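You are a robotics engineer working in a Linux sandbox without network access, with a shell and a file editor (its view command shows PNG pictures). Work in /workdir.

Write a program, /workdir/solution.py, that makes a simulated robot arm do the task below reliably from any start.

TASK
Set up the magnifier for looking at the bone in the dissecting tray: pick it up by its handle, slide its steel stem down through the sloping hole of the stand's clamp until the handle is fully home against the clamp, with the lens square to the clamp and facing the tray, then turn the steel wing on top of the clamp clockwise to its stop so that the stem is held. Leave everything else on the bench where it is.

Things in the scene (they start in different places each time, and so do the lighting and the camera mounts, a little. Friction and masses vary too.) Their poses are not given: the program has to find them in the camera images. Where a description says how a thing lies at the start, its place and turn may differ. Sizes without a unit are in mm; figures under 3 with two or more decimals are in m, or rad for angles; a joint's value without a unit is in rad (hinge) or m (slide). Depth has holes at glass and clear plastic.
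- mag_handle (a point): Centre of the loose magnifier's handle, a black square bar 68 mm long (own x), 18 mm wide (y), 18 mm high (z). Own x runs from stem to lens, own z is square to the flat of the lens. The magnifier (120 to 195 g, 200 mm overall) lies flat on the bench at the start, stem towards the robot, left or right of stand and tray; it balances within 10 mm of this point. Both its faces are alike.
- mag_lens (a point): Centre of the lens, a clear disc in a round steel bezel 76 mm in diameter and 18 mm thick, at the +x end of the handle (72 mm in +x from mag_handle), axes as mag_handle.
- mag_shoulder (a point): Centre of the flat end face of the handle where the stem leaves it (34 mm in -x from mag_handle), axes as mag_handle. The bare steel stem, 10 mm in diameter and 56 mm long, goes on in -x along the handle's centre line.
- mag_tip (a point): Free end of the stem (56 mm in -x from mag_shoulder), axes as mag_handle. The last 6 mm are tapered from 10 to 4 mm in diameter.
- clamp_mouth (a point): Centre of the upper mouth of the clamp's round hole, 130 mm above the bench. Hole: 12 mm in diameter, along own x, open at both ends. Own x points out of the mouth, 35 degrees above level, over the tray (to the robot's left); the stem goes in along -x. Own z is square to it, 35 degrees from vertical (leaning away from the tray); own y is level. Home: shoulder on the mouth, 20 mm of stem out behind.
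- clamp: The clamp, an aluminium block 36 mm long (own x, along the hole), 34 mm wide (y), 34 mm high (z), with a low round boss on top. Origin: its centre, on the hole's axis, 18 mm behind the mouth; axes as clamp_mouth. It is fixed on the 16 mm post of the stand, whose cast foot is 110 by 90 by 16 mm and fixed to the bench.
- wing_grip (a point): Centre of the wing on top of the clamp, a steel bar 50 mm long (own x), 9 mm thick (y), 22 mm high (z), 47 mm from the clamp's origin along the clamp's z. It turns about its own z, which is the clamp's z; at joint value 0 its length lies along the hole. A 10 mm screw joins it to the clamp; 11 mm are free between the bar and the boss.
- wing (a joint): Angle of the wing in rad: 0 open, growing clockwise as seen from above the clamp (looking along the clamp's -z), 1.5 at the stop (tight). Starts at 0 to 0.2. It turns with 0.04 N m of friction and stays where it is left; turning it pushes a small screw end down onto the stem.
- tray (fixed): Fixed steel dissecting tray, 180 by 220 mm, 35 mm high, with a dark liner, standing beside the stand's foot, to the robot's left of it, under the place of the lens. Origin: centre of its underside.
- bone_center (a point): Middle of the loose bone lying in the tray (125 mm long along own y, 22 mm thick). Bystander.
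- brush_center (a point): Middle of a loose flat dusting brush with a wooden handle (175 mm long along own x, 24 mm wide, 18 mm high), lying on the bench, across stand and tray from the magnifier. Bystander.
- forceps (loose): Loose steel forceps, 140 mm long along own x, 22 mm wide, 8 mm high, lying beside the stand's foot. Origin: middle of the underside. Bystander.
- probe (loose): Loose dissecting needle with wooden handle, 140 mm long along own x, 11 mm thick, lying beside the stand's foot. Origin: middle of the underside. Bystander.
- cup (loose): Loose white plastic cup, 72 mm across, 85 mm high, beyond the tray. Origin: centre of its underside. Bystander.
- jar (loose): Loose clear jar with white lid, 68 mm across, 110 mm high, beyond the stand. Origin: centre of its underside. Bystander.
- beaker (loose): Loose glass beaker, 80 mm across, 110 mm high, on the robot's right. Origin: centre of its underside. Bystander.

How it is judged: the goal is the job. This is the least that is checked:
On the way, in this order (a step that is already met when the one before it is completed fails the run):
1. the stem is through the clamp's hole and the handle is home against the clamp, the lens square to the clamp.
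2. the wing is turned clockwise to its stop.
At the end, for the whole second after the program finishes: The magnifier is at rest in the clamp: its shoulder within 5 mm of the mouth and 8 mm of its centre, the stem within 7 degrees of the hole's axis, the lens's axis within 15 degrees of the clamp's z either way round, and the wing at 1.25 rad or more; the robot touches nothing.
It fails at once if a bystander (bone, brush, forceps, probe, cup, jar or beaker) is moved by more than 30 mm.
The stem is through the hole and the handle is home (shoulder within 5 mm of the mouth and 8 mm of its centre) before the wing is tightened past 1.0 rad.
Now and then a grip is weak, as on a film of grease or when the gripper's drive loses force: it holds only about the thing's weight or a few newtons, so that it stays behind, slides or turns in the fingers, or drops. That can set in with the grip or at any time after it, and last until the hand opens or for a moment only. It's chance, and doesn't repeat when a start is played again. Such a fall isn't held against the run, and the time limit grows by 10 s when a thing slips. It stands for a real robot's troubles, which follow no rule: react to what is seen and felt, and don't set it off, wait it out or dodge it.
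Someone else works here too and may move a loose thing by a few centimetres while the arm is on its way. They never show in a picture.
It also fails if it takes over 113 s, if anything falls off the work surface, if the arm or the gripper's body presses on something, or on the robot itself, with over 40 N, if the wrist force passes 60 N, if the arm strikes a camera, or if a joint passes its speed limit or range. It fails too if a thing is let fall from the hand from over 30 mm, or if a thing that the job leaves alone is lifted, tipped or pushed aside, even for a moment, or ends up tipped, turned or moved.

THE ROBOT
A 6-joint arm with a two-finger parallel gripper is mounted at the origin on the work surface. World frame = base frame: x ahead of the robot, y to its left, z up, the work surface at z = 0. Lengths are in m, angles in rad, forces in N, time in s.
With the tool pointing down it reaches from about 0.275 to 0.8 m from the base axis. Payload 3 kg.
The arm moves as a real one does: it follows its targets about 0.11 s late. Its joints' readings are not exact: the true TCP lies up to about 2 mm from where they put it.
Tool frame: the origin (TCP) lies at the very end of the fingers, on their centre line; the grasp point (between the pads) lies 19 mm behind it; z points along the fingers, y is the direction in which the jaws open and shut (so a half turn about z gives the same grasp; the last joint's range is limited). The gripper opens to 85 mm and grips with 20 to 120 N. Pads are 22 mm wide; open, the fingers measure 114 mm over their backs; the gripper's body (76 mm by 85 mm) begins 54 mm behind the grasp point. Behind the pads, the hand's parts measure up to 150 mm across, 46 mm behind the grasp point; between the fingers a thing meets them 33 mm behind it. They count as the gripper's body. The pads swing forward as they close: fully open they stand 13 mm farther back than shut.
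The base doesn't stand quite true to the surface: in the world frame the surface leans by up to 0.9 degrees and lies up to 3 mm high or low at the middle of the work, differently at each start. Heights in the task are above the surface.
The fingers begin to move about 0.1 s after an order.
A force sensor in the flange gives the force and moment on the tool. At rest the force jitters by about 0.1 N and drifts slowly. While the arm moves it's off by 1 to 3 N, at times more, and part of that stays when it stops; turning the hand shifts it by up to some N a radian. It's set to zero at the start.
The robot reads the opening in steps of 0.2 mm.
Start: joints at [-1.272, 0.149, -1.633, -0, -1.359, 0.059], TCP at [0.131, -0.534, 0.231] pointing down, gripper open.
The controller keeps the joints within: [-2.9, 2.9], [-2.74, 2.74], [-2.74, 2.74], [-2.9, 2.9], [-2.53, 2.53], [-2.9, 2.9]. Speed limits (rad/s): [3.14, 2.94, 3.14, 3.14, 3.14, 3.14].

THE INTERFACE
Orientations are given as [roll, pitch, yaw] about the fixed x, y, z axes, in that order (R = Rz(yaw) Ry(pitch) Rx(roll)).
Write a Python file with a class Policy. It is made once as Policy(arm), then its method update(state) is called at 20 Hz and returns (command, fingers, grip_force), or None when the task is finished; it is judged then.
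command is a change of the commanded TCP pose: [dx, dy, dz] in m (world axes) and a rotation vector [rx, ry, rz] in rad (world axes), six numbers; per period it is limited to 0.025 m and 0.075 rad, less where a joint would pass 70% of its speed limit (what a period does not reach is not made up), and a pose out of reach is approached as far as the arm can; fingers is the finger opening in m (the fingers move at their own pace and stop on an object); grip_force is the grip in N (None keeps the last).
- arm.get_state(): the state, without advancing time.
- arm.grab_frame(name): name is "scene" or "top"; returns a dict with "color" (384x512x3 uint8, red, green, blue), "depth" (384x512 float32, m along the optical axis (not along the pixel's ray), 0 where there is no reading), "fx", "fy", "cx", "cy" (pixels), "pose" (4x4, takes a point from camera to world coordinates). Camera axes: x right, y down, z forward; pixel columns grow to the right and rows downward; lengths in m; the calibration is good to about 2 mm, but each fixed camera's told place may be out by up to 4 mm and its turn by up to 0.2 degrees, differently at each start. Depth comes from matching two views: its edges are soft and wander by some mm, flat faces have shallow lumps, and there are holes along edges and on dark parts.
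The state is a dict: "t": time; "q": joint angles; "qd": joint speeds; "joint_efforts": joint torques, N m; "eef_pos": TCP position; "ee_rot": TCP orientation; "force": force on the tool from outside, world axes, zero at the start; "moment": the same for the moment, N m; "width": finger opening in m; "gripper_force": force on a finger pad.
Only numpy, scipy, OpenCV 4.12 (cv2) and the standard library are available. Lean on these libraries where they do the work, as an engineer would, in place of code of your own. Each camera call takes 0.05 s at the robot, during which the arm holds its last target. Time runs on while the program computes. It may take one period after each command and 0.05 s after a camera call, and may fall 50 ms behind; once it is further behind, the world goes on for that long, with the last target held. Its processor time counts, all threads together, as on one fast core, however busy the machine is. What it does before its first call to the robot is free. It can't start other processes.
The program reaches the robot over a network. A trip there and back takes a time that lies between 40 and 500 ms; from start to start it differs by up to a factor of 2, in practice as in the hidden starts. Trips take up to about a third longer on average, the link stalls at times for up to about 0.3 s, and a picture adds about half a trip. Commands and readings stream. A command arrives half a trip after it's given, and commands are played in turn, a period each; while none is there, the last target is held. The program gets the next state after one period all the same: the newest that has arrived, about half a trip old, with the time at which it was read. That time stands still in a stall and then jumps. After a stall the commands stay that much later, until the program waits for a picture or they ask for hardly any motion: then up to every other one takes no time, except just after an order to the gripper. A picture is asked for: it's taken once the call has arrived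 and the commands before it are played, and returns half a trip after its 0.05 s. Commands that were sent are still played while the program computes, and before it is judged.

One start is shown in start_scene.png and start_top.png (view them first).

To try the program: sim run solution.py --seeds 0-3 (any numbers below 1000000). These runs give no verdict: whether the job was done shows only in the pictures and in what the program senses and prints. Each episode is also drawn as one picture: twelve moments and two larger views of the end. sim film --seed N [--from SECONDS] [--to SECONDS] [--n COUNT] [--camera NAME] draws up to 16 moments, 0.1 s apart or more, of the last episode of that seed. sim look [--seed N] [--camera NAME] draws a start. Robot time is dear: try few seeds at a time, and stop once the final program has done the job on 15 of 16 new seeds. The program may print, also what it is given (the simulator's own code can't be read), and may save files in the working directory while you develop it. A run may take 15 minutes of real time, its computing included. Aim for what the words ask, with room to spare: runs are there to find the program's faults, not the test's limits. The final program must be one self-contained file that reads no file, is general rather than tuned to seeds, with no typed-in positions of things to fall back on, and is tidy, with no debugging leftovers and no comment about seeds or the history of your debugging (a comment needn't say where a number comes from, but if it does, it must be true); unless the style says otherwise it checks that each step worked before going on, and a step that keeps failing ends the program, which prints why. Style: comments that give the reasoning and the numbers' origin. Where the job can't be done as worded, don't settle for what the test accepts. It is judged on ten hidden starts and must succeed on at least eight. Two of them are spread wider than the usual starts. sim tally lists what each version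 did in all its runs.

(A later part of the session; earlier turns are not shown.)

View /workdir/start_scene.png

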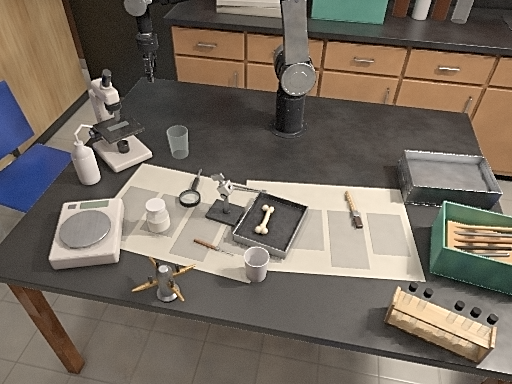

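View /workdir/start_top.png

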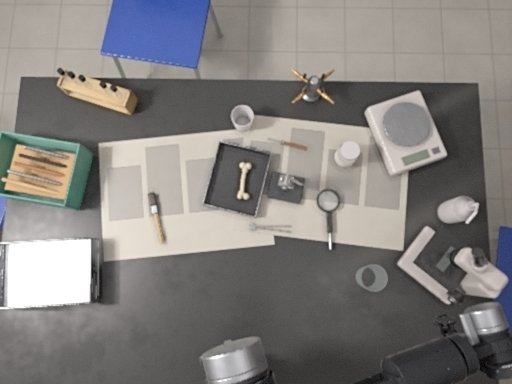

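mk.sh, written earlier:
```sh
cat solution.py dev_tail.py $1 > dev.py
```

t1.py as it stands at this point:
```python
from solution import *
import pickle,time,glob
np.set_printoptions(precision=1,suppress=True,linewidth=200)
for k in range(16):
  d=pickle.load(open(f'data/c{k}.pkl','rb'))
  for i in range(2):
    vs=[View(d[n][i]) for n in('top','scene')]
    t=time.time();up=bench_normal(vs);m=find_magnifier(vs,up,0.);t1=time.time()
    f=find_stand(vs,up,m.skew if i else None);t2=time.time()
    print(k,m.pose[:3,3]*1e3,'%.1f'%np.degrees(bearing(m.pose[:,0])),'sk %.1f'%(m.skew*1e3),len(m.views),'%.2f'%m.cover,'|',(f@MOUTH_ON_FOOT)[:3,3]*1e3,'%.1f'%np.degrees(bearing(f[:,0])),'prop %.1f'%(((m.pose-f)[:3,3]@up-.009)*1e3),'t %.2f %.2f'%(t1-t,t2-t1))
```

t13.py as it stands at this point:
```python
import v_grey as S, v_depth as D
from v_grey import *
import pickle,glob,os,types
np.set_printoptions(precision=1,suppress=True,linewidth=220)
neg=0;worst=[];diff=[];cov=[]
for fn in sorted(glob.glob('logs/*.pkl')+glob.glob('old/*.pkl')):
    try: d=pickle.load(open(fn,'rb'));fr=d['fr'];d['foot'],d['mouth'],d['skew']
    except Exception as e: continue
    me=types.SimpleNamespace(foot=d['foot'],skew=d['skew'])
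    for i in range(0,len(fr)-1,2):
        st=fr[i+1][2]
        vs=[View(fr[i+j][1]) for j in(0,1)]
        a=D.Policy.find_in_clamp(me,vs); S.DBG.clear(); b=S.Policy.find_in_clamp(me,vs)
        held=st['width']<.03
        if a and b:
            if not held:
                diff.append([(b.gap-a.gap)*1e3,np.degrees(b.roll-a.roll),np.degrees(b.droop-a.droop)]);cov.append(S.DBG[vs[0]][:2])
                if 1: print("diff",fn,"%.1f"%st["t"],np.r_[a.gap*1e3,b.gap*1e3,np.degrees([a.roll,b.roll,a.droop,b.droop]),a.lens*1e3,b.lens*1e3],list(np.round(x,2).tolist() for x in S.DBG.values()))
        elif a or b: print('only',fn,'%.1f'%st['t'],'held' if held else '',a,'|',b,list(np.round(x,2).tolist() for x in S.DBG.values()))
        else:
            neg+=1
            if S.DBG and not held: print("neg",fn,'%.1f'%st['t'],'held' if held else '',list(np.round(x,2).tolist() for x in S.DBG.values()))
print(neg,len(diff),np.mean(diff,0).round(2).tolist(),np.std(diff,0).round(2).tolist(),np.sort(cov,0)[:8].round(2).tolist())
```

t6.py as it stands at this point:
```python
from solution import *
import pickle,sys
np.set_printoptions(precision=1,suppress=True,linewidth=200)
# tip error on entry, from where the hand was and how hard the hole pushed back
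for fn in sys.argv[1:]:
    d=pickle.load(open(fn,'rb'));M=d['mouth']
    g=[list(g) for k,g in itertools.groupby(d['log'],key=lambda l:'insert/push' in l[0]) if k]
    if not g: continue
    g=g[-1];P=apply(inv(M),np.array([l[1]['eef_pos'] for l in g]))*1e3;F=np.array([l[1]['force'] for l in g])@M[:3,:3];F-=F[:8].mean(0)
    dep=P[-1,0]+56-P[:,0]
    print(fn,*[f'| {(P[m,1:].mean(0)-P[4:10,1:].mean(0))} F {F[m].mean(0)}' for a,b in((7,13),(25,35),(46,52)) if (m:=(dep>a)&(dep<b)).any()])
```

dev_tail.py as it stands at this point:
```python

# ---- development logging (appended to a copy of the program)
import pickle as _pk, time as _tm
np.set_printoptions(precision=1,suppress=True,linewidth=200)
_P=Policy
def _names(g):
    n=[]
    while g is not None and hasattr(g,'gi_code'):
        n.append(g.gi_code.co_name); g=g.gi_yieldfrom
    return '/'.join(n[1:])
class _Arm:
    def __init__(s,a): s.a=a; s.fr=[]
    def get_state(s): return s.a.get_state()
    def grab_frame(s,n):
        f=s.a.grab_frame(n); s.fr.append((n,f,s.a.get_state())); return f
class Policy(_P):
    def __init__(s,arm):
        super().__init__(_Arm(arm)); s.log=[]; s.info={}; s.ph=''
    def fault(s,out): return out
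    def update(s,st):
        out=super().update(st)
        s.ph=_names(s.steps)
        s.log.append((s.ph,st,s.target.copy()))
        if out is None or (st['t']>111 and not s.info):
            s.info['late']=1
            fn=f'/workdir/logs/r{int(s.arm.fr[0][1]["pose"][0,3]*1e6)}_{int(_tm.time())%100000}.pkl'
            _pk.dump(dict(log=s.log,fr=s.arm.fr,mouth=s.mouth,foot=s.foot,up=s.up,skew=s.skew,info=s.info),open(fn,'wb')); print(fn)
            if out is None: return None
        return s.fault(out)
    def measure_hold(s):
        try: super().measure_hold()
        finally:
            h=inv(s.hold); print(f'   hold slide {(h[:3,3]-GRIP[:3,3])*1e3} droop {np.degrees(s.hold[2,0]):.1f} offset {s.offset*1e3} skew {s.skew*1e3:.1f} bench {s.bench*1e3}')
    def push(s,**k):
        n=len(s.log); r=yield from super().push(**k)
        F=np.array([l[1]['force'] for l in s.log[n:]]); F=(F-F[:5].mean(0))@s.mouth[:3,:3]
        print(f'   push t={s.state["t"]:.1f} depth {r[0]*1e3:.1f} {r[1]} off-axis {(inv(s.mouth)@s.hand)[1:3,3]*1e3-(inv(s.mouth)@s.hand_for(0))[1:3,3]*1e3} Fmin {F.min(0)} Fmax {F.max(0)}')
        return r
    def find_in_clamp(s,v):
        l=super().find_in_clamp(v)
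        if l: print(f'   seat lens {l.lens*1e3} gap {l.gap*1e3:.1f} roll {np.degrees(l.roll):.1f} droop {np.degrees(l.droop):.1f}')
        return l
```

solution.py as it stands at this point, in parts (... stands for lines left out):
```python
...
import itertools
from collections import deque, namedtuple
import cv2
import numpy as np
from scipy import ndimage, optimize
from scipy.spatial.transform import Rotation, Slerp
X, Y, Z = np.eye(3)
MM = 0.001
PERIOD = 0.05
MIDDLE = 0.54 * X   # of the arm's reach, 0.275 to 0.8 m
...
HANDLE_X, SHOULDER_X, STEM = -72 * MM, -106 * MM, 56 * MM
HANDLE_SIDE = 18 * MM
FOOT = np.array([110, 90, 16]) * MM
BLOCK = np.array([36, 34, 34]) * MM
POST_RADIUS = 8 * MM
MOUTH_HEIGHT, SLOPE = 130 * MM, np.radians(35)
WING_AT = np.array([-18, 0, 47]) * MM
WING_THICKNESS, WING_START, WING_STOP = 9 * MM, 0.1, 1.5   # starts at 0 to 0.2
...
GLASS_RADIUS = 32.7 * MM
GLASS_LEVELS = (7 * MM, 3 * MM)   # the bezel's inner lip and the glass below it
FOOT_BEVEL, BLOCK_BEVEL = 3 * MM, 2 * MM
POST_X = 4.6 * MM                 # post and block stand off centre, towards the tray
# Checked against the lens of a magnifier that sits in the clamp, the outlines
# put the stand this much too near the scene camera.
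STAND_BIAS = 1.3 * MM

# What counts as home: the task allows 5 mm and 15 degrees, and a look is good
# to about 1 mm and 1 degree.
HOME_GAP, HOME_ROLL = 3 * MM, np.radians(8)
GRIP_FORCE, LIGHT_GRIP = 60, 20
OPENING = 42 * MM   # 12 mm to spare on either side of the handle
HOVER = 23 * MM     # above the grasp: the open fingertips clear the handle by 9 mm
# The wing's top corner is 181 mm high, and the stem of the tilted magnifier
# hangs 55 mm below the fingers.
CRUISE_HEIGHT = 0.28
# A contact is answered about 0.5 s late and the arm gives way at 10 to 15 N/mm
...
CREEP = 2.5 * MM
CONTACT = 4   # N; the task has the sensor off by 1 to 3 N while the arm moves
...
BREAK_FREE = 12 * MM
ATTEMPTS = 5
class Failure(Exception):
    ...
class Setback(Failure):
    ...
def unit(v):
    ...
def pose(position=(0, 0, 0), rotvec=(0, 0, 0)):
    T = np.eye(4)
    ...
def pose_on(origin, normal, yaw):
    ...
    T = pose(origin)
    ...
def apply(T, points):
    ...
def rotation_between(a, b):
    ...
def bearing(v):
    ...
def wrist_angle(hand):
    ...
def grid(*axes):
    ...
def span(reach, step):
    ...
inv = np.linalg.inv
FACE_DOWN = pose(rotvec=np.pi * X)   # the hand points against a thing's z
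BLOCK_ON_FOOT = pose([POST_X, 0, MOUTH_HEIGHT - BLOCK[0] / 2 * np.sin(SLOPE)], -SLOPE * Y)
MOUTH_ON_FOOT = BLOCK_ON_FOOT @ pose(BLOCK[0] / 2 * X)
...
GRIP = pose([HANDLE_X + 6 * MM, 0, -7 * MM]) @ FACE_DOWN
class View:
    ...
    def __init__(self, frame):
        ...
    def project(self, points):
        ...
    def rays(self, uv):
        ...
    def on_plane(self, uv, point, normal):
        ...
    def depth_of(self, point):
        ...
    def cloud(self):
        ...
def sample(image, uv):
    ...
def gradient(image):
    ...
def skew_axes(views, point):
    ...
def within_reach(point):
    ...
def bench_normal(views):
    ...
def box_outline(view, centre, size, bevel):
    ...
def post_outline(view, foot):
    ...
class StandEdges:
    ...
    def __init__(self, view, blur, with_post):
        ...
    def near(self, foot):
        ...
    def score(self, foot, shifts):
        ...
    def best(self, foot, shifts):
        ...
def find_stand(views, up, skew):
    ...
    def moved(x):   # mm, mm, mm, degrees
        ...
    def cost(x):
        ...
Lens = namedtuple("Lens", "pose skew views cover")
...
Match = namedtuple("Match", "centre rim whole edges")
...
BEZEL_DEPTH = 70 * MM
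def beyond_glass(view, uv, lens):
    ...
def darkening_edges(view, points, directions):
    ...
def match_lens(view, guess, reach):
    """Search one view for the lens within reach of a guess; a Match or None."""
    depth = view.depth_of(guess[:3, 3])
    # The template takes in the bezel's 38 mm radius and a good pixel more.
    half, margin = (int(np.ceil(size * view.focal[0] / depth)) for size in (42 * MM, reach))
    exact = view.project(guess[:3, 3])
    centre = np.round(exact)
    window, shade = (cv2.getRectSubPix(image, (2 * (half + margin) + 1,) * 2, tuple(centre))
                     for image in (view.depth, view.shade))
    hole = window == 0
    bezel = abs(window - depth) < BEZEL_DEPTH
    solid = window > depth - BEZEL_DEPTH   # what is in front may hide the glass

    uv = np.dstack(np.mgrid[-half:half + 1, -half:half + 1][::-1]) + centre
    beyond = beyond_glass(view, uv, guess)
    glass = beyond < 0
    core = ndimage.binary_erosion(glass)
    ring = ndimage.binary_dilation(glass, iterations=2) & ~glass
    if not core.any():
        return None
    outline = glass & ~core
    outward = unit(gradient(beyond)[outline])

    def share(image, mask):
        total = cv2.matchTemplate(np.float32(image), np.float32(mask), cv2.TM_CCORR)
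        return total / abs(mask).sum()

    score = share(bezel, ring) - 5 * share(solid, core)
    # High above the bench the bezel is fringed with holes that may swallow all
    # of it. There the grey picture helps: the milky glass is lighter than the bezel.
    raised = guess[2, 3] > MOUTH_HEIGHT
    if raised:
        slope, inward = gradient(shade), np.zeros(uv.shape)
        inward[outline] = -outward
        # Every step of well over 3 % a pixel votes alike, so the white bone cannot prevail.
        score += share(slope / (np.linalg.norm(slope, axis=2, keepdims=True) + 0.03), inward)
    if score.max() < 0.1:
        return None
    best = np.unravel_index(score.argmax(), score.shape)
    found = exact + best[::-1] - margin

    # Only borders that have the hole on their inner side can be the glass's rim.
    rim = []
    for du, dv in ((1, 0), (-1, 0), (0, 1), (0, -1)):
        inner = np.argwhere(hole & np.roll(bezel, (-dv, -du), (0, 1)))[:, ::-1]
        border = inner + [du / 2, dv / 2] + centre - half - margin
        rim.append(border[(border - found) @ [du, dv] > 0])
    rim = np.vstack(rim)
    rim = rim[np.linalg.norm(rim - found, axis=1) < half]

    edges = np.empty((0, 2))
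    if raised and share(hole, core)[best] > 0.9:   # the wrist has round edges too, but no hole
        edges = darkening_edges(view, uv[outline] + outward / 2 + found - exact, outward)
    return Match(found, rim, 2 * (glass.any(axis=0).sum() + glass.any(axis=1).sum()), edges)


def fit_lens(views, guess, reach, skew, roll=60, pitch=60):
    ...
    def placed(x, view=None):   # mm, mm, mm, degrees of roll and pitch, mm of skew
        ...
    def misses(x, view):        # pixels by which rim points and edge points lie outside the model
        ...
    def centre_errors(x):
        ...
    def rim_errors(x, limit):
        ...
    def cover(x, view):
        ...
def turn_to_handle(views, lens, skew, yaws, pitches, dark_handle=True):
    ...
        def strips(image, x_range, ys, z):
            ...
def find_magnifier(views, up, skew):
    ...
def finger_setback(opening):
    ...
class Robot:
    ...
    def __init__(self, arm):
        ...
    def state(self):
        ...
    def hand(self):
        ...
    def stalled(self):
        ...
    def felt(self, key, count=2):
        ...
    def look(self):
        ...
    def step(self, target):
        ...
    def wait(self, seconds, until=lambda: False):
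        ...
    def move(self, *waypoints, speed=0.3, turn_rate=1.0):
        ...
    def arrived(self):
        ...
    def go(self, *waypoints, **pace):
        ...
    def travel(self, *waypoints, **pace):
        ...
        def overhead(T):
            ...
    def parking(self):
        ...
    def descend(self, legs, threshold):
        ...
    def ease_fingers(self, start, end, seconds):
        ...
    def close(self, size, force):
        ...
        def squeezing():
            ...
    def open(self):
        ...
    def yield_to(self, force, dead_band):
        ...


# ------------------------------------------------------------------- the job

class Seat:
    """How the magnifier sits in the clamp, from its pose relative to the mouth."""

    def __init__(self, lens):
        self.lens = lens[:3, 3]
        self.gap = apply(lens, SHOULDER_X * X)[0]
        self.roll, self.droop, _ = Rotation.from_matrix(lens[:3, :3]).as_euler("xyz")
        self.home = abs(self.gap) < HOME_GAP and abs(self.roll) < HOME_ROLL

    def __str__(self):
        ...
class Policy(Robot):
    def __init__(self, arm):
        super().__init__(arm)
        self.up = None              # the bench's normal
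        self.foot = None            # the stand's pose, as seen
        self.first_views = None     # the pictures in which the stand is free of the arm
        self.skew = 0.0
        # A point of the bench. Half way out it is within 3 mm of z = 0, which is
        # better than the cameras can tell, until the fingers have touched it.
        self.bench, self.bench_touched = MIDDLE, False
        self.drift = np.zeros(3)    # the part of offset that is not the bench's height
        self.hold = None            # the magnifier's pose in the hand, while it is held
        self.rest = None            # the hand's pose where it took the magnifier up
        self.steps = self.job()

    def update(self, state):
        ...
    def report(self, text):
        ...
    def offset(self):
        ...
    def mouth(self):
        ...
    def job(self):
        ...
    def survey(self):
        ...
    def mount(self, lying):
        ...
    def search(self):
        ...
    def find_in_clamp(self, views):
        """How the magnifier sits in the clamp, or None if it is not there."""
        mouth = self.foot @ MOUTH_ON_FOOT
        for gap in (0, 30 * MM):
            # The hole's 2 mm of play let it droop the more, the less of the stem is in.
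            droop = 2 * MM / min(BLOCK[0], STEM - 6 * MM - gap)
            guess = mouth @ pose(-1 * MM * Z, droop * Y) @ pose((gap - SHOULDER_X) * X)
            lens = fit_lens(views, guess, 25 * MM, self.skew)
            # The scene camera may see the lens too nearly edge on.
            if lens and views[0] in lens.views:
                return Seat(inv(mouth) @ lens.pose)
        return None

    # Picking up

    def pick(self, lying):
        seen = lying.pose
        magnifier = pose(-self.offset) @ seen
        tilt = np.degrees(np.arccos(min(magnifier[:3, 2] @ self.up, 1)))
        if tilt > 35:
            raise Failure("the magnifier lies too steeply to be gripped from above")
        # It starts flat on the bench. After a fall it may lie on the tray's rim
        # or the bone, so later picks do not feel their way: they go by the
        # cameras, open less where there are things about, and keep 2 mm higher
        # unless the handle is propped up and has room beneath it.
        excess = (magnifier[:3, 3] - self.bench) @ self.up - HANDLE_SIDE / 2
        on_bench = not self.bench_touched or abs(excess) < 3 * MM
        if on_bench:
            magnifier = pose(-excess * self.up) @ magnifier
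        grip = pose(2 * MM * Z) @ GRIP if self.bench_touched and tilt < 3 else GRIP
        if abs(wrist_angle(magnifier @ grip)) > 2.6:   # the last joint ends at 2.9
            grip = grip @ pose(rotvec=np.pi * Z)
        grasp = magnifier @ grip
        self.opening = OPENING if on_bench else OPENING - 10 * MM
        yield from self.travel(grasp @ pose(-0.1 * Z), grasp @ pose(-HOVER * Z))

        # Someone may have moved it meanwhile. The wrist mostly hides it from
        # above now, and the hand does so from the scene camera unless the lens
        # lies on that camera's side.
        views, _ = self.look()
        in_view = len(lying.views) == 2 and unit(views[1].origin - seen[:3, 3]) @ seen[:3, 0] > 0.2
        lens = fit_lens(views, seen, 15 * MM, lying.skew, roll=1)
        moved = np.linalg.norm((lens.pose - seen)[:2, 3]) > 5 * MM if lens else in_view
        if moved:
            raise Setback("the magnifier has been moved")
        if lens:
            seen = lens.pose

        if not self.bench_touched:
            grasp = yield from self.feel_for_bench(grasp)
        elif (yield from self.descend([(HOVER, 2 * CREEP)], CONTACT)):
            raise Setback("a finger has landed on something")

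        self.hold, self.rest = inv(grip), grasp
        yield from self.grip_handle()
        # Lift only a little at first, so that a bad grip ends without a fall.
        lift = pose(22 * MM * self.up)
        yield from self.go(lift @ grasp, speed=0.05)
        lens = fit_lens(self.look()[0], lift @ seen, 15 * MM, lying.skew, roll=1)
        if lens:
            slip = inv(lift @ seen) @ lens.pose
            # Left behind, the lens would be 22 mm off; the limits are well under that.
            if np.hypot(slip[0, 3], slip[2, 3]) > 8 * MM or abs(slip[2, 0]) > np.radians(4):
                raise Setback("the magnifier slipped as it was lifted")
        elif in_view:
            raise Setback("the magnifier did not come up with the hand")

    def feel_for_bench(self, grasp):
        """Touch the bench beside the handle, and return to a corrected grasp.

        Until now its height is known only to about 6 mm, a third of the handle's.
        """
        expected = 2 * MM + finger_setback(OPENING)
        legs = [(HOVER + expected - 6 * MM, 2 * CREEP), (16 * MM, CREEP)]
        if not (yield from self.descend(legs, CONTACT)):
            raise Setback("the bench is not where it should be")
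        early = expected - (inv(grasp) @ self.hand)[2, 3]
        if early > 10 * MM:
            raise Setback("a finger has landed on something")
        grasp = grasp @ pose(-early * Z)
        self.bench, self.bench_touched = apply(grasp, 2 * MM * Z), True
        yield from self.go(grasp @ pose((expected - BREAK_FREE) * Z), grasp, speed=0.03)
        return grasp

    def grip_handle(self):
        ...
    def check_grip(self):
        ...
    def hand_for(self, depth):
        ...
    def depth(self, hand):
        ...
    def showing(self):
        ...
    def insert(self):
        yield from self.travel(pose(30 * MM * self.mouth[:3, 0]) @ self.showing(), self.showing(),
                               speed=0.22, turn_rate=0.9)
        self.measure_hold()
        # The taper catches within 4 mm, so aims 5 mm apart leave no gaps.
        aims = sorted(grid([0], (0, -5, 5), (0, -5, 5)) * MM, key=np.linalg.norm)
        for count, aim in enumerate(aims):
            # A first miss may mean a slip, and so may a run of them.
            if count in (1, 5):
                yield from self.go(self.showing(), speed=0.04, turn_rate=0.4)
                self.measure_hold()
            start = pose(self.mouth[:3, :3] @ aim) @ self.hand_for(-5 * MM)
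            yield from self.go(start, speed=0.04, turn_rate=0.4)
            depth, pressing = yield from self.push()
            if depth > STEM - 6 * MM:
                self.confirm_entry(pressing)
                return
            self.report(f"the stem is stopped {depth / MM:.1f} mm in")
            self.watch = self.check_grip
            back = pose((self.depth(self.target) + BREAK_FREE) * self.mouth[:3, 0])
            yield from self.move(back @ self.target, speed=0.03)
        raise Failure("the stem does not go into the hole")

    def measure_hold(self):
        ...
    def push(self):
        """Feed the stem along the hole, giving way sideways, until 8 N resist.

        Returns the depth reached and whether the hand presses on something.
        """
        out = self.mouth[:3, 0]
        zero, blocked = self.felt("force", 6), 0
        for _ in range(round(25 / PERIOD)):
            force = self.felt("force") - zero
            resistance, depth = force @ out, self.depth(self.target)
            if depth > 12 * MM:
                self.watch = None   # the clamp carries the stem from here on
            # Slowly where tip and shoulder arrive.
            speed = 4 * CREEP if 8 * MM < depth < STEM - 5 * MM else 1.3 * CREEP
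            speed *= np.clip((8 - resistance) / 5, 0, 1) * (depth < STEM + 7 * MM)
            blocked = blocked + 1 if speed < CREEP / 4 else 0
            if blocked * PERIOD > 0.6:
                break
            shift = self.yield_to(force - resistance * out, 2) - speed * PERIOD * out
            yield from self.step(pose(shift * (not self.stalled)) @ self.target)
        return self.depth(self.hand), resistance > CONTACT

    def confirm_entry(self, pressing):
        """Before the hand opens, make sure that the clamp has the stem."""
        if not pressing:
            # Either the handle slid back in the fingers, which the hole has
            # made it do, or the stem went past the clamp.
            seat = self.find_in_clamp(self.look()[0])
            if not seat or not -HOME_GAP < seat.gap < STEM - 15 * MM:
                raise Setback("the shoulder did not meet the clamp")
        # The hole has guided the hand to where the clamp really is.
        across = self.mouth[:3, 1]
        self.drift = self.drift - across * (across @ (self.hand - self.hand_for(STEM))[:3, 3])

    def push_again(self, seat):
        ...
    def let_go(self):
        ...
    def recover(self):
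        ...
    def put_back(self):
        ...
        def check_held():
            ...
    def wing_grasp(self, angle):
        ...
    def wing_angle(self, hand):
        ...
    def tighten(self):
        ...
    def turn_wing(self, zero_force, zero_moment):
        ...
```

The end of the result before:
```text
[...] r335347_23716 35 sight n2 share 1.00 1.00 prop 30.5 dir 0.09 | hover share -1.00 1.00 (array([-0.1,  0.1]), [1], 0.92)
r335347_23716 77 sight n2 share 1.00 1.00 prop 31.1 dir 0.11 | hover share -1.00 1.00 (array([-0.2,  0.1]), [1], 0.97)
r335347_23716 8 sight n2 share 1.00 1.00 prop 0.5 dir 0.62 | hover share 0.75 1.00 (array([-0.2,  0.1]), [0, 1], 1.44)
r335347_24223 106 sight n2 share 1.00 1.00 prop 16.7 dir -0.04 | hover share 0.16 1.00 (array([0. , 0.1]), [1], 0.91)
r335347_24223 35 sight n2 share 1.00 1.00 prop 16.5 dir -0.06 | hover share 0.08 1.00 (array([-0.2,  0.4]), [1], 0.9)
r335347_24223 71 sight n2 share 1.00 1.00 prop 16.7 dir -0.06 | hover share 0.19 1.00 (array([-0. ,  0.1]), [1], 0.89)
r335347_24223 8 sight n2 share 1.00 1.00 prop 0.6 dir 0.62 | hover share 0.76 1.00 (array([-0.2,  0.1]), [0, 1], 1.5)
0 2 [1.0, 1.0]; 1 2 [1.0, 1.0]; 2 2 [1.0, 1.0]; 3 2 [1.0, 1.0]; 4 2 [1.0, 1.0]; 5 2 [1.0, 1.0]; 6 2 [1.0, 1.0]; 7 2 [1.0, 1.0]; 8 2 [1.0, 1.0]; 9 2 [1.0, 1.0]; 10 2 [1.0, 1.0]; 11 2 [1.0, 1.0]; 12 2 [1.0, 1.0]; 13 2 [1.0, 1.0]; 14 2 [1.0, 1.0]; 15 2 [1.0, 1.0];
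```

```bash
cd /workdir && cp solution.py old/v_104_115.py && python3 - <<'E'
s=open('solution.py').read()
def rep(a,b,n=1):
    global s
    assert s.count(a)==n,(a,s.count(a))
    s=s.replace(a,b)
rep('''    if score.max() < 0.1:
        return None
    best = np.unravel_index(score.argmax(), score.shape)
''','''    best = np.unravel_index(score.argmax(), score.shape)
    # With two thirds of the glass hidden, a fit can be 10 mm off (measured).
    showing = share(hole, core)[best]
    if score[best] < 0.1 or showing < 0.5:
        return None
''')
rep('if raised and share(hole, core)[best] > 0.9:','if raised and showing > 0.9:')
open('solution.py','w').write(s)
E
cat > t17.py <<'E'
import solution as S
from solution import *
import pickle,glob,os
np.set_printoptions(precision=1,suppress=True,linewidth=220)
sets=[(k,[pickle.load(open(f'data/c{k}.pkl','rb'))[n][0] for n in('top','scene')]) for k in range(16)]
for fn in ['logs/r290180_25382.pkl','logs/r297815_25381.pkl','logs/r287310_25024.pkl','logs/r274490_24202.pkl','logs/r289272_24082.pkl','logs/r296771_24131.pkl','logs/r335347_24223.pkl']:
    fr=pickle.load(open(fn,'rb'))['fr'];sets.append((fn[5:12],[fr[0][1],fr[1][1]]))
ml=S.match_lens;R=[]
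for k,fs in sets:
    vs=[View(f) for f in fs];up=bench_normal(vs)
    S.match_lens=ml;m=find_magnifier(vs,up,0.)
    S.match_lens=lambda v,*a: ml(v,*a) if v is vs[0] else None
    t=find_magnifier(vs,up,0.)
    f=find_stand(vs,up,None);f2=find_stand(vs,up,m.skew)
    ex=(t.pose-f)[:3,3]@up-.009;ray=t.pose[:3,3]-vs[0].origin
    e=lambda P:apply(inv(m.pose),apply(P,-.066*X))*1e3+[66,0,0]
    r=np.r_[e(t.pose),np.degrees(bearing((inv(m.pose)@t.pose)[:,0])),e(pose(-ex*ray/(ray@up))@t.pose)];R.append(r)
    print(k,len(m.views),'%.2f top cover %.2f skew %.1f'%(m.cover,t.cover,m.skew*1e3),r,'excess %.1f'%(ex*1e3),'stand',(f-f2)[:3,3]*1e3)
print(np.mean(R,0),np.std(R,0),abs(np.array(R)).max(0))
E
python3 t17.py
```

```text
0 2 1.94 top cover 1.00 skew 1.7 [-1.3 -1.3  9.4  0.5  0.3  0.9  0.5] excess 9.0 stand [ 0.  -0.1  0.1]
1 2 1.99 top cover 1.05 skew -2.0 [ 3.8 -3.1 -8.5 -0.   1.3 -1.5  0.8] excess -9.3 stand [-0.   0.  -0.1]
2 2 1.97 top cover 1.00 skew -0.6 [-0.7  0.5  5.  -0.5  0.3  0.2  0.7] excess 4.3 stand [ 0. -0.  0.]
3 2 1.95 top cover 0.99 skew -1.7 [-4.  -2.4  9.9 -0.  -0.6 -1.2 -1.4] excess 11.3 stand [0.  0.1 0. ]
4 2 1.99 top cover 1.03 skew -2.7 [ 0.3 -1.5 -3.4 -0.5 -0.8 -2.2  0.3] excess -3.7 stand [ 0.  0. -0.]
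5 2 1.94 top cover 1.04 skew 1.9 [ 1.5  1.8  1.5 -1.   1.6  1.7  0.8] excess 0.7 stand [ 0.  -0.1  0. ]
6 2 1.99 top cover 1.03 skew 1.5 [ 3.3  0.5  0.7  2.   4.   0.8 -1.5] excess 2.2 stand [-0.1 -0.   0. ]
7 2 2.02 top cover 1.03 skew 1.4 [ 1.2  0.9  0.2 -0.5  1.2  0.9  0.2] excess -0.0 stand [-0.   0.1  0.1]
8 2 1.92 top cover 1.01 skew -0.7 [-0.5 -1.   4.6 -0.5  0.3 -0.1  0.1] excess 4.4 stand [-0.   0.1 -0. ]
9 2 1.95 top cover 0.97 skew -1.7 [-3.7 -2.7  9.9  0.  -1.2 -1.6  1.1] excess 8.8 stand [ 0.  -0.  -0.2]
10 2 1.96 top cover 1.03 skew 0.6 [ 0.7  1.2  5.1 -1.   1.5  0.7  1.5] excess 3.5 stand [-0.   0.   0.1]
11 2 2.04 top cover 1.03 skew -0.9 [ 0.2 -0.5 -1.5 -0.  -0.2 -0.9  0.5] excess -2.0 stand [-0.  0. -0.]
12 2 1.92 top cover 1.00 skew -2.0 [-2.1 -3.2  7.9 -0.5 -0.6 -1.5 -0.1] excess 7.9 stand [-0.   0.1 -0. ]
13 2 2.00 top cover 1.01 skew -1.2 [ 0.5 -1.6 -3.2 -0.5 -0.  -0.4  1.5] excess -4.7 stand [ 0. -0. -0.]
14 2 1.95 top cover 1.03 skew -1.2 [ 0.4 -0.6 -0.4 -0.5  0.4 -0.6 -0.6] excess 0.1 stand [-0.1 -0.1  0. ]
15 2 2.00 top cover 1.01 skew 0.1 [ 0.1 -0.2 -1.9  0.  -0.1  0.1 -0.3] excess -1.6 stand [0. 0. 0.]
r290180 1 1.03 top cover 1.03 skew -0.0 [-0.  0.  0.  0.  0. -0. -0.] excess 0.0 stand [-0.8 -3.3 -1. ]
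r297815 1 1.03 top cover 1.03 skew -0.0 [-0.   0.   0.  -0.  -0.2  0.3  1. ] excess -1.0 stand [ 0.1  0.1 -0.1]
r287310 2 1.79 top cover 1.01 skew 3.8 [-1.9  2.7 -2.4  0.  -3.1  3.2  1.9] excess -4.3 stand [-0.  -0.   0.1]
r274490 2 1.85 top cover 1.03 skew -2.7 [-0.4  1.9 15.7 -2.5  0.8 -1.7  1. ] excess 14.8 stand [ 0. -0.  0.]
r289272 2 1.92 top cover 1.01 skew 0.7 [-0.6  0.1  9.1  0.   0.1  2.1  0.5] excess 8.6 stand [0. 0. 0.]
r296771 2 1.97 top cover 1.03 skew 0.4 [ 1.5  1.2 -1.2  0.5  0.7  0.5  3.5] excess -4.8 stand [-0.1  0.   0. ]
r335347 2 1.96 top cover 1.01 skew 1.2 [-0.4  0.   2.7  0.5  0.3  0.8 -0.6] excess 3.3 stand [-0.  0. -0.]
[-0.1 -0.3  2.6 -0.2  0.3  0.   0.5] [1.8 1.6 5.6 0.8 1.3 1.3 1.1] [ 4.   3.2 15.7  2.5  4.   3.2  3.5]
```

```bash
cd /workdir && python3 - <<'E'
s=open('solution.py').read()
a=s.index('    def pick(self, lying):'); b=s.index('    def feel_for_bench(')
new='''    def pick(self, lying):
        magnifier = pose(-self.offset) @ lying.pose
        tilt = np.degrees(np.arccos(min(magnifier[:3, 2] @ self.up, 1)))
        if tilt > 35:
            raise Failure("the magnifier lies too steeply to be gripped from above")
        # It starts flat on the bench. Two cameras tell its height to 3 mm; where
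        # the jar is in the way of one, the other errs by up to 15 mm along its ray.
        excess = (magnifier[:3, 3] - self.bench) @ self.up - HANDLE_SIDE / 2
        doubt = 3 * MM if len(lying.views) == 2 else 15 * MM
        on_bench = not self.bench_touched or abs(excess) < doubt
        if on_bench:
            ray = lying.pose[:3, 3] - lying.views[0].origin
            magnifier = pose(-excess * ray / (ray @ self.up)) @ magnifier
        # After a fall it may lie on the tray's rim or the bone, so later picks do
        # not feel their way: they open less where there are things about, and
        # keep 2 mm higher unless the handle is propped up and has room beneath it.
        grip = pose(2 * MM * Z) @ GRIP if self.bench_touched and tilt < 3 else GRIP
        if abs(wrist_angle(magnifier @ grip)) > 2.6:   # the last joint ends at 2.9
            grip = grip @ pose(rotvec=np.pi * Z)
        grasp = magnifier @ grip
        self.opening = OPENING if on_bench else OPENING - 10 * MM
        yield from self.travel(grasp @ pose(-0.1 * Z), grasp @ pose(-HOVER * Z))
        lens = self.confirm_place(lying)

        if not self.bench_touched:
            grasp = yield from self.feel_for_bench(grasp)
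        elif (yield from self.descend([(HOVER, 2 * CREEP)], CONTACT)):
            raise Setback("a finger has landed on something")

        self.hold, self.rest = inv(grip), grasp
        yield from self.grip_handle()
        # Lift only a little at first, so that a bad grip ends without a fall.
        lift = pose(22 * MM * self.up)
        yield from self.go(lift @ grasp, speed=0.05)
        if lens:
            self.confirm_lift(lens._replace(pose=lift @ lens.pose))

    def confirm_place(self, lying):
        """Someone may have moved it meanwhile. Returns the lens, if it shows from here."""
        lens = fit_lens(self.look()[0], lying.pose, 15 * MM, lying.skew, roll=1)
        if lens and np.linalg.norm((lens.pose - lying.pose)[:2, 3]) > 5 * MM:
            raise Setback("the magnifier has been moved")
        # The wrist mostly hides it from above now, and the jar may do so from
        # the side. That is worth one look from further off; then the fingers must tell.
        if not lens and lying.views[0] in self.first_views:
            raise Setback("the magnifier is hidden or has been moved")
        return lens

    def confirm_lift(self, expected):
        lens = fit_lens(self.look()[0], expected.pose, 15 * MM, expected.skew, roll=1)
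        if lens:
            slip = inv(expected.pose) @ lens.pose
            # Left behind, the lens would be 22 mm off; the limits are well under that.
            if np.hypot(slip[0, 3], slip[2, 3]) > 8 * MM or abs(slip[2, 0]) > np.radians(4):
                raise Setback("the magnifier slipped as it was lifted")
        elif expected.cover > 0.8:   # it was in plain view, and this lift cannot hide it
            raise Setback("the magnifier did not come up with the hand")

'''
s=s[:a]+new+s[b:]
s=s.replace("where\n        # the jar is in the way of one, the other errs by up to 15 mm along its ray.","where\n        # the jar is in the way of one, the other errs by 15 mm along its ray (measured).")
open('solution.py','w').write(s)
E
awk 'length>100{print FILENAME": "FNR": "length}' solution.py
python3 t1.py > t1_after.txt; diff <(sed 's/ t .*//' t1_before.txt) <(sed 's/ t .*//' t1_after.txt) && echo bench perception unchanged
python3 t10.py | awk '{print $1,$(NF-1),$NF}' | tr '\n' ';'
sed -i 's/import v_grey as S, v_depth as D/import solution as S, v_depth as D; S.DBG={}/; s/from v_grey/from solution/' t13.py; python3 t13.py | grep -v '^diff'
sh mk.sh; sim run dev.py --seeds 112,114
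```

```text
bench perception unchanged
r287310 (2, np.float64(1.39));r335347 (2, np.float64(1.49));r274490 (2, np.float64(1.73));r289272 (2, np.float64(2.13));r296771 (1, np.float64(1.13));r300565 (2, np.float64(2.15));r326015 (2, np.float64(2.19));r301082 (2, np.float64(2.22));r300256 (2, np.float64(2.14));r280559 (2, np.float64(2.17));r313413 (2, np.float64(2.06));r308116 (2, np.float64(2.34));r283659 (2, np.float64(1.71));r292525 (2, np.float64(2.02));r296707 (2, np.float64(1.97));r317307 (2, np.float64(2.33));r319357 (2, np.float64(2.45));r264855 (2, np.float64(2.09));r292749 (2, np.float64(1.85));r293098 (2, np.float64(1.96));r282055 (2, np.float64(1.91));r288433 (2, np.float64(2.24));r308160 (2, np.float64(2.23));seed 112: ran (63.33 s, 1.26 s of it while the program computed)
  peaks (forces smoothed over 0.04 s; joint_speed as a share of its limit): {'wrist_N': 20.52, 'joint_speed': 0.27}
  printed:
      6.9 s: the magnifier is hidden or has been moved
       hold slide [0.  0.  3.5] droop 0.0 offset [-0.6  0.2 -2.7] skew 3.5 bench [ 552.2 -368.4   -0.2]
       push t=47.1 depth 54.9 True off-axis [-0.3  0.4] Fmin [-1.2 -2.1 -3.2] Fmax [10.4  3.   1.5]
       seat lens [108.   -0.1  -8.6] gap 2.2 roll 0.1 droop 2.9
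     61.0 s: the wing's stop was felt at 1.53 rad
       seat lens [107.9  -0.1  -5.6] gap 2.0 roll -0.7 droop 2.5
     61.8 s: done: shoulder 2.0 mm from the mouth, lens -0.7 degrees from square
    /workdir/logs/r297815_25707.pkl
seed 114: ran (69.53 s, 1.06 s of it while the program computed)
  peaks (forces smoothed over 0.04 s; joint_speed as a share of its limit): {'wrist_N': 29.98, 'joint_speed': 0.27}
  printed:
      8.2 s: the magnifier is hidden or has been moved
       hold slide [-4.4  0.   0.3] droop -0.0 offset [-6.3  0.3 -0.6] skew -4.2 bench [ 557.6 -360.3    1.6]
       push t=50.8 depth 53.8 True off-axis [-0.5  0.7] Fmin [-1.2 -1.4 -1.5] Fmax [18.9  5.3  6.7]
       seat lens [108.5  -1.1  -7.1] gap 2.6 roll -1.2 droop 3.1
     66.5 s: the wing's stop was felt at 1.53 rad
       seat lens [107.9  -0.4  -4.6] gap 2.0 roll -0.6 droop 1.2
     67.9 s: done: shoulder 2.0 mm from the mouth, lens -0.6 degrees from square
    /workdir/logs/r290180_25711.pkl
seed 112 drawn, picture: /workdir/pics/film_74_112.png
seed 114 drawn, picture: /workdir/pics/film_74_114.png
2 run
Traceback (most recent call last):
  File "/workdir/t13.py", line 17, in <module>
    diff.append([(b.gap-a.gap)*1e3,np.degrees(b.roll-a.roll),np.degrees(b.droop-a.droop)]);cov.append(S.DBG[vs[0]][:2])
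                                                                                                      ~~~~~^^^^^^^
KeyError: <solution.View object at 0x7fa0ca866c50>
```

```bash
cd /workdir && cat > t18.py <<'E'
from solution import *
import pickle,glob,types
np.set_printoptions(precision=1,suppress=True,linewidth=220)
for fn in sorted(glob.glob('logs/*.pkl')+glob.glob('old/*.pkl')):
    try: d=pickle.load(open(fn,'rb'));fr=d['fr'];M=d['mouth'];d['foot']
    except Exception: continue
    g=[list(g) for k,g in itertools.groupby(d['log'],key=lambda l:'insert/push' in l[0]) if k]
    if not g: continue
    g=g[-1];P=apply(inv(M),np.array([l[1]['eef_pos'] for l in g]))[:,0]*1e3;F=np.array([l[1]['force'] for l in g])@M[:3,0];F-=F[:8].mean()
    me=types.SimpleNamespace(foot=d['foot'],skew=d['skew'],pressed=True)
    nxt=[i for i in range(0,len(fr)-1,2) if fr[i][2]['t']>g[-1][1]['t'] and fr[i][2]['width']>.03]
    if not nxt: continue
    s=Policy.find_in_clamp(me,[View(fr[nxt[0]+j][1]) for j in(0,1)])
    if not s: continue
    left=P-P[-1]
    print(fn[-17:-4],'gap %.1f'%(s.gap*1e3),'resistance at 6-3, 3-1.5, last mm before the end:',[round(float(F[m].mean()),1) if (m:=(left>a)&(left<=b)).any() else None for a,b in((3,6),(1.5,3),(-9,.3))])
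E
python3 t18.py | sort -k3 -n; sed -i 's/;cov.append(S.DBG\[vs\[0\]\]\[:2\])//; s/,np.sort(cov,0)\[:8\].round(2).tolist()//' t13.py; python3 t13.py | grep -v '^diff'
```

```text
r283659_22656 gap -0.9 resistance at 6-3, 3-1.5, last mm before the end: [-0.1, -0.4, 9.3]
r319357_22197 gap -0.9 resistance at 6-3, 3-1.5, last mm before the end: [1.8, 1.5, 11.6]
r282055_22039 gap -0.5 resistance at 6-3, 3-1.5, last mm before the end: [0.8, 0.3, 12.4]
r287310_25024 gap -0.5 resistance at 6-3, 3-1.5, last mm before the end: [0.4, 0.4, 10.6]
r301082_22171 gap -0.2 resistance at 6-3, 3-1.5, last mm before the end: [1.0, 1.5, 16.9]
r264855_22207 gap 0.1 resistance at 6-3, 3-1.5, last mm before the end: [0.0, 0.1, 16.9]
r317307_22465 gap 0.2 resistance at 6-3, 3-1.5, last mm before the end: [1.0, 1.4, 10.3]
r319357_22464 gap 0.2 resistance at 6-3, 3-1.5, last mm before the end: [0.8, 1.1, 13.9]
r326015_23216 gap 0.3 resistance at 6-3, 3-1.5, last mm before the end: [0.3, 0.5, 9.7]
r301082_23205 gap 0.4 resistance at 6-3, 3-1.5, last mm before the end: [0.0, 0.2, 12.2]
r326015_23068 gap 0.5 resistance at 6-3, 3-1.5, last mm before the end: [0.4, 0.2, 9.9]
r274490_24202 gap 0.7 resistance at 6-3, 3-1.5, last mm before the end: [0.0, 0.5, 8.6]
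r293098_22150 gap 0.8 resistance at 6-3, 3-1.5, last mm before the end: [1.0, 0.6, 10.2]
r301082_22463 gap 0.8 resistance at 6-3, 3-1.5, last mm before the end: [0.5, 0.8, 14.9]
r288433_22032 gap 0.9 resistance at 6-3, 3-1.5, last mm before the end: [0.3, -0.3, 9.9]
r292525_22524 gap 1.0 resistance at 6-3, 3-1.5, last mm before the end: [0.6, 0.7, 12.6]
r300565_23450 gap 1.0 resistance at 6-3, 3-1.5, last mm before the end: [1.7, 1.6, 12.1]
r308160_22029 gap 1.2 resistance at 6-3, 3-1.5, last mm before the end: [1.1, 0.6, 11.7]
r280559_22852 gap 1.3 resistance at 6-3, 3-1.5, last mm before the end: [0.6, 0.3, 12.7]
r296707_22228 gap 1.3 resistance at 6-3, 3-1.5, last mm before the end: [1.2, 1.0, 16.5]
r300256_23205 gap 1.5 resistance at 6-3, 3-1.5, last mm before the end: [0.0, -0.1, 10.8]
r289272_24082 gap 1.7 resistance at 6-3, 3-1.5, last mm before the end: [0.1, 0.3, 11.9]
r296707_22471 gap 1.8 resistance at 6-3, 3-1.5, last mm before the end: [0.9, 0.4, 15.2]
r313413_22768 gap 1.8 resistance at 6-3, 3-1.5, last mm before the end: [1.3, 0.6, 16.6]
r292749_22159 gap 2.0 resistance at 6-3, 3-1.5, last mm before the end: [-0.6, 0.2, 11.4]
r297815_25707 gap 2.2 resistance at 6-3, 3-1.5, last mm before the end: [0.3, 0.5, 7.2]
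r290180_25711 gap 2.6 resistance at 6-3, 3-1.5, last mm before the end: [0.4, 0.8, 10.9]
r300256_22545 gap 2.8 resistance at 6-3, 3-1.5, last mm before the end: [0.2, -0.1, 14.0]
r289272_22951 gap 9.8 resistance at 6-3, 3-1.5, last mm before the end: [1.1, 0.6, 0.9]
r289272_23374 gap 33.6 resistance at 6-3, 3-1.5, last mm before the end: [1.2, 1.6, 1.0]
only old/r264855_22207.pkl 25.5 held shoulder 77.7 mm from the mouth, lens -0.3 degrees from square | None []
only old/r282055_22039.pkl 33.2 held None | shoulder 80.2 mm from the mouth, lens 0.1 degrees from square []
only old/r283659_22656.pkl 54.5 held None | shoulder 74.8 mm from the mouth, lens 5.4 degrees from square []
only old/r288433_22032.pkl 23.9 held None | shoulder 77.9 mm from the mouth, lens -0.0 degrees from square []
only old/r296771_23581.pkl 98.4 held None | shoulder 63.7 mm from the mouth, lens 21.4 degrees from square []
only old/r300256_22545.pkl 26.9 held None | shoulder 79.4 mm from the mouth, lens 11.3 degrees from square []
only old/r301082_22171.pkl 25.4 held None | shoulder 73.9 mm from the mouth, lens -0.0 degrees from square []
only old/r326015_23216.pkl 36.9 held None | shoulder 75.3 mm from the mouth, lens 3.8 degrees from square []
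214 68 [0.32, 0.33, 0.2] [0.51, 0.69, 0.31]
```

```bash
cd /workdir && python3 - <<'E'
s=open('solution.py').read()
def rep(a,b,n=1):
    global s
    assert s.count(a)==n,(a,s.count(a))
    s=s.replace(a,b)
rep('''# What counts as home: the task allows 5 mm and 15 degrees, and a look is good
# to about 1 mm and 1 degree.
HOME_GAP, HOME_ROLL = 3 * MM, np.radians(8)
''','''# What counts as home: the task allows 5 mm and 15 degrees. A shoulder that was
# felt to press on the clamp is seen -1 to 3 mm from it (measured), so in that
# case the look only has to show that it stayed there.
HOME_GAP, PRESSED_GAP, HOME_ROLL = 3 * MM, 4.5 * MM, np.radians(8)
''')
rep('''    def __init__(self, lens):
''','''    def __init__(self, lens, pressed):
''')
rep('''        self.home = abs(self.gap) < HOME_GAP and abs(self.roll) < HOME_ROLL
''','''        limit = PRESSED_GAP if pressed else HOME_GAP
        self.home = abs(self.gap) < limit and abs(self.roll) < HOME_ROLL
''')
rep('return Seat(inv(mouth) @ lens.pose)','return Seat(inv(mouth) @ lens.pose, self.pressed)')
rep('''        self.steps = self.job()
''','''        self.pressed = False        # whether the last push ended against something
        self.steps = self.job()
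''')
rep('''        """Feed the stem along the hole, giving way sideways, until 8 N resist.

        Returns the depth reached and whether the hand presses on something.
        """
''','''        """Feed the stem in, giving way sideways, until 8 N resist; returns its depth."""
''')
rep('''        return self.depth(self.hand), resistance > CONTACT
''','''        self.pressed = resistance > CONTACT
        return self.depth(self.hand)
''')
rep('depth, pressing = yield from self.push()','depth = yield from self.push()')
rep('self.confirm_entry(pressing)','self.confirm_entry()')
rep('def confirm_entry(self, pressing):','def confirm_entry(self):')
rep('        if not pressing:','        if not self.pressed:')
open('solution.py','w').write(s)
t=open('dev_tail.py').read().replace("{r[0]*1e3:.1f} {r[1]}","{r*1e3:.1f} {s.pressed}");open('dev_tail.py','w').write(t)
E
grep -n pressing solution.py; awk 'length>100{print FILENAME": "FNR": "length}' solution.py; sed -n '/^class Policy/,/def feel_for_bench/p' solution.py
```

```bash
cd /workdir && sim run solution.py --seeds 116-119
```

```text
class Policy(Robot):

    def __init__(self, arm):
        super().__init__(arm)
        self.up = None              # the bench's normal
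        self.foot = None            # the stand's pose, as seen
        self.first_views = None     # the pictures in which the stand is free of the arm
        self.skew = 0.0
        # A point of the bench. Half way out it is within 3 mm of z = 0, which is
        # better than the cameras can tell, until the fingers have touched it.
        self.bench, self.bench_touched = MIDDLE, False
        self.drift = np.zeros(3)    # the part of offset that is not the bench's height
        self.hold = None            # the magnifier's pose in the hand, while it is held
        self.rest = None            # the hand's pose where it took the magnifier up
        self.pressed = False        # whether the last push ended against something
        self.steps = self.job()

    def update(self, state):
        self.states.append(state)
        try:
            next(self.steps)
        except StopIteration:
            return None
        except Failure as reason:
            self.report(f"giving up: {reason}")
            return None
        command = np.r_[(self.target - self.sent)[:3, 3], rotation_between(self.sent, self.target)]
        self.sent = self.target
        return command, self.opening, self.grip_force

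    def report(self, text):
        print(f"{self.state['t']:5.1f} s: {text}")

    @property
    def offset(self):
        """The world as seen minus the arm's world."""
        return self.drift + self.up * ((self.foot[:3, 3] - self.bench) @ self.up)

    @property
    def mouth(self):
        return pose(-self.offset) @ self.foot @ MOUTH_ON_FOOT

    def job(self):
        yield from self.mount(self.survey())
        yield from self.tighten()
        for _ in range(2):
            seat = self.find_in_clamp(self.look()[0])
            if seat and seat.home:
                self.report(f"done: {seat}")
                return
        raise Failure(f"the magnifier did not stay home while the wing was turned: {seat}")

    def survey(self):
        """Find bench, stand and magnifier while the arm is still out of the way."""
        for _ in range(3):
            views = self.first_views = self.look()[0]
            self.up = bench_normal(views)
            if lying := find_magnifier(views, self.up, self.skew):
                self.skew = lying.skew
                self.foot = find_stand(views, self.up, self.skew if len(lying.views) == 2 else None)
                if self.foot is not None:
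                    return lying
        raise Failure(f"the {'stand' if lying else 'magnifier'} is not to be seen")

    def mount(self, lying):
        """Get the handle home, going on from what is seen after each attempt."""
        seat = None
        # Swinging in first keeps the hand clear of what stands at the bench's side.
        yield from self.move(self.parking())
        for _ in range(ATTEMPTS):
            try:
                if seat:
                    yield from self.push_again(seat)
                else:
                    yield from self.pick(lying)
                    yield from self.insert()
                yield from self.let_go()
            except Setback as reason:
                self.report(reason)
                yield from self.recover()
            seat, lying = yield from self.search()
            if seat:
                if seat.home:
                    return
                self.report(f"not home yet: {seat}")
        raise Failure(f"the magnifier is not in place after {ATTEMPTS} attempts")

    def search(self):
        """The magnifier, as (in the clamp, None) or as (None, lying somewhere)."""
        for _ in range(3):
            views, _ = self.look()
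            if seat := self.find_in_clamp(views):
                return seat, None
            if lying := find_magnifier(views, self.up, self.skew):
                return None, lying
            yield from self.travel(self.parking())
        raise Failure("the magnifier is not to be seen")

    def find_in_clamp(self, views):
        """How the magnifier sits in the clamp, or None if it is not there."""
        mouth = self.foot @ MOUTH_ON_FOOT
        for gap in (0, 30 * MM):
            # The hole's 2 mm of play let it droop the more, the less of the stem is in.
            droop = 2 * MM / min(BLOCK[0], STEM - 6 * MM - gap)
            guess = mouth @ pose(-1 * MM * Z, droop * Y) @ pose((gap - SHOULDER_X) * X)
            lens = fit_lens(views, guess, 25 * MM, self.skew)
            # The scene camera may see the lens too nearly edge on.
            if lens and views[0] in lens.views:
                return Seat(inv(mouth) @ lens.pose, self.pressed)
        return None

    # Picking up

    def pick(self, lying):
        magnifier = pose(-self.offset) @ lying.pose
        tilt = np.degrees(np.arccos(min(magnifier[:3, 2] @ self.up, 1)))
        if tilt > 35:
            raise Failure("the magnifier lies too steeply to be gripped from above")
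        # It starts flat on the bench. Two cameras tell its height to 3 mm; where
        # the jar is in the way of one, the other errs by 15 mm along its ray (measured).
        excess = (magnifier[:3, 3] - self.bench) @ self.up - HANDLE_SIDE / 2
        doubt = 3 * MM if len(lying.views) == 2 else 15 * MM
        on_bench = not self.bench_touched or abs(excess) < doubt
        if on_bench:
            ray = lying.pose[:3, 3] - lying.views[0].origin
            magnifier = pose(-excess * ray / (ray @ self.up)) @ magnifier
        # After a fall it may lie on the tray's rim or the bone, so later picks do
        # not feel their way: they open less where there are things about, and
        # keep 2 mm higher unless the handle is propped up and has room beneath it.
        grip = pose(2 * MM * Z) @ GRIP if self.bench_touched and tilt < 3 else GRIP
        if abs(wrist_angle(magnifier @ grip)) > 2.6:   # the last joint ends at 2.9
            grip = grip @ pose(rotvec=np.pi * Z)
        grasp = magnifier @ grip
        self.opening = OPENING if on_bench else OPENING - 10 * MM
        yield from self.travel(grasp @ pose(-0.1 * Z), grasp @ pose(-HOVER * Z))
        lens = self.confirm_place(lying)

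        if not self.bench_touched:
            grasp = yield from self.feel_for_bench(grasp)
        elif (yield from self.descend([(HOVER, 2 * CREEP)], CONTACT)):
            raise Setback("a finger has landed on something")

        self.hold, self.rest = inv(grip), grasp
        yield from self.grip_handle()
        # Lift only a little at first, so that a bad grip ends without a fall.
        lift = pose(22 * MM * self.up)
        yield from self.go(lift @ grasp, speed=0.05)
        if lens:
            self.confirm_lift(lens._replace(pose=lift @ lens.pose))

    def confirm_place(self, lying):
        """Someone may have moved it meanwhile. Returns the lens, if it shows from here."""
        lens = fit_lens(self.look()[0], lying.pose, 15 * MM, lying.skew, roll=1)
        if lens and np.linalg.norm((lens.pose - lying.pose)[:2, 3]) > 5 * MM:
            raise Setback("the magnifier has been moved")
        # The wrist mostly hides it from above now, and the jar may do so from
        # the side. That is worth one look from further off; then the fingers must tell.
        if not lens and lying.views[0] in self.first_views:
            raise Setback("the magnifier is hidden or has been moved")
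        return lens

    def confirm_lift(self, expected):
        lens = fit_lens(self.look()[0], expected.pose, 15 * MM, expected.skew, roll=1)
        if lens:
            slip = inv(expected.pose) @ lens.pose
            # Left behind, the lens would be 22 mm off; the limits are well under that.
            if np.hypot(slip[0, 3], slip[2, 3]) > 8 * MM or abs(slip[2, 0]) > np.radians(4):
                raise Setback("the magnifier slipped as it was lifted")
        elif expected.cover > 0.8:   # it was in plain view, and this lift cannot hide it
            raise Setback("the magnifier did not come up with the hand")

    def feel_for_bench(self, grasp):
```

```text
seed 116: ran (61.53 s, 0.86 s of it while the program computed)
  peaks (forces smoothed over 0.04 s; joint_speed as a share of its limit): {'wrist_N': 22.42, 'joint_speed': 0.49}
  printed:
     58.5 s: the wing's stop was felt at 1.53 rad
     60.0 s: done: shoulder 1.4 mm from the mouth, lens 1.7 degrees from square
seed 117: ran (63.33 s, 0.99 s of it while the program computed)
  peaks (forces smoothed over 0.04 s; joint_speed as a share of its limit): {'wrist_N': 19.67, 'joint_speed': 0.25}; upsets: ['magnifier was moved 29 mm at 4.7 s']
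  printed:
      7.1 s: the magnifier has been moved
     61.0 s: the wing's stop was felt at 1.53 rad
     61.9 s: done: shoulder 1.5 mm from the mouth, lens -0.2 degrees from square
seed 118: ran (66.38 s, 1.04 s of it while the program computed)
  peaks (forces smoothed over 0.04 s; joint_speed as a share of its limit): {'wrist_N': 28.23, 'joint_speed': 0.47}; upsets: ['magnifier was moved 15 mm at 5.8 s']
  printed:
      8.1 s: the magnifier has been moved
     63.9 s: the wing's stop was felt at 1.54 rad
     64.9 s: done: shoulder 0.7 mm from the mouth, lens -0.3 degrees from square
seed 119: ran (65.42 s, 0.87 s of it while the program computed)
  peaks (forces smoothed over 0.04 s; joint_speed as a share of its limit): {'wrist_N': 25.06, 'joint_speed': 0.47}; upsets: ['magnifier was moved 27 mm at 5.8 s']
  printed:
      8.0 s: the magnifier has been moved
     63.0 s: the wing's stop was felt at 1.52 rad
     64.0 s: done: shoulder 0.4 mm from the mouth, lens -0.6 degrees from square
seed 116 drawn, picture: /workdir/pics/film_78_116.png
seed 117 drawn, picture: /workdir/pics/film_78_117.png
seed 118 drawn, picture: /workdir/pics/film_78_118.png
seed 119 drawn, picture: /workdir/pics/film_78_119.png
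4 run
```

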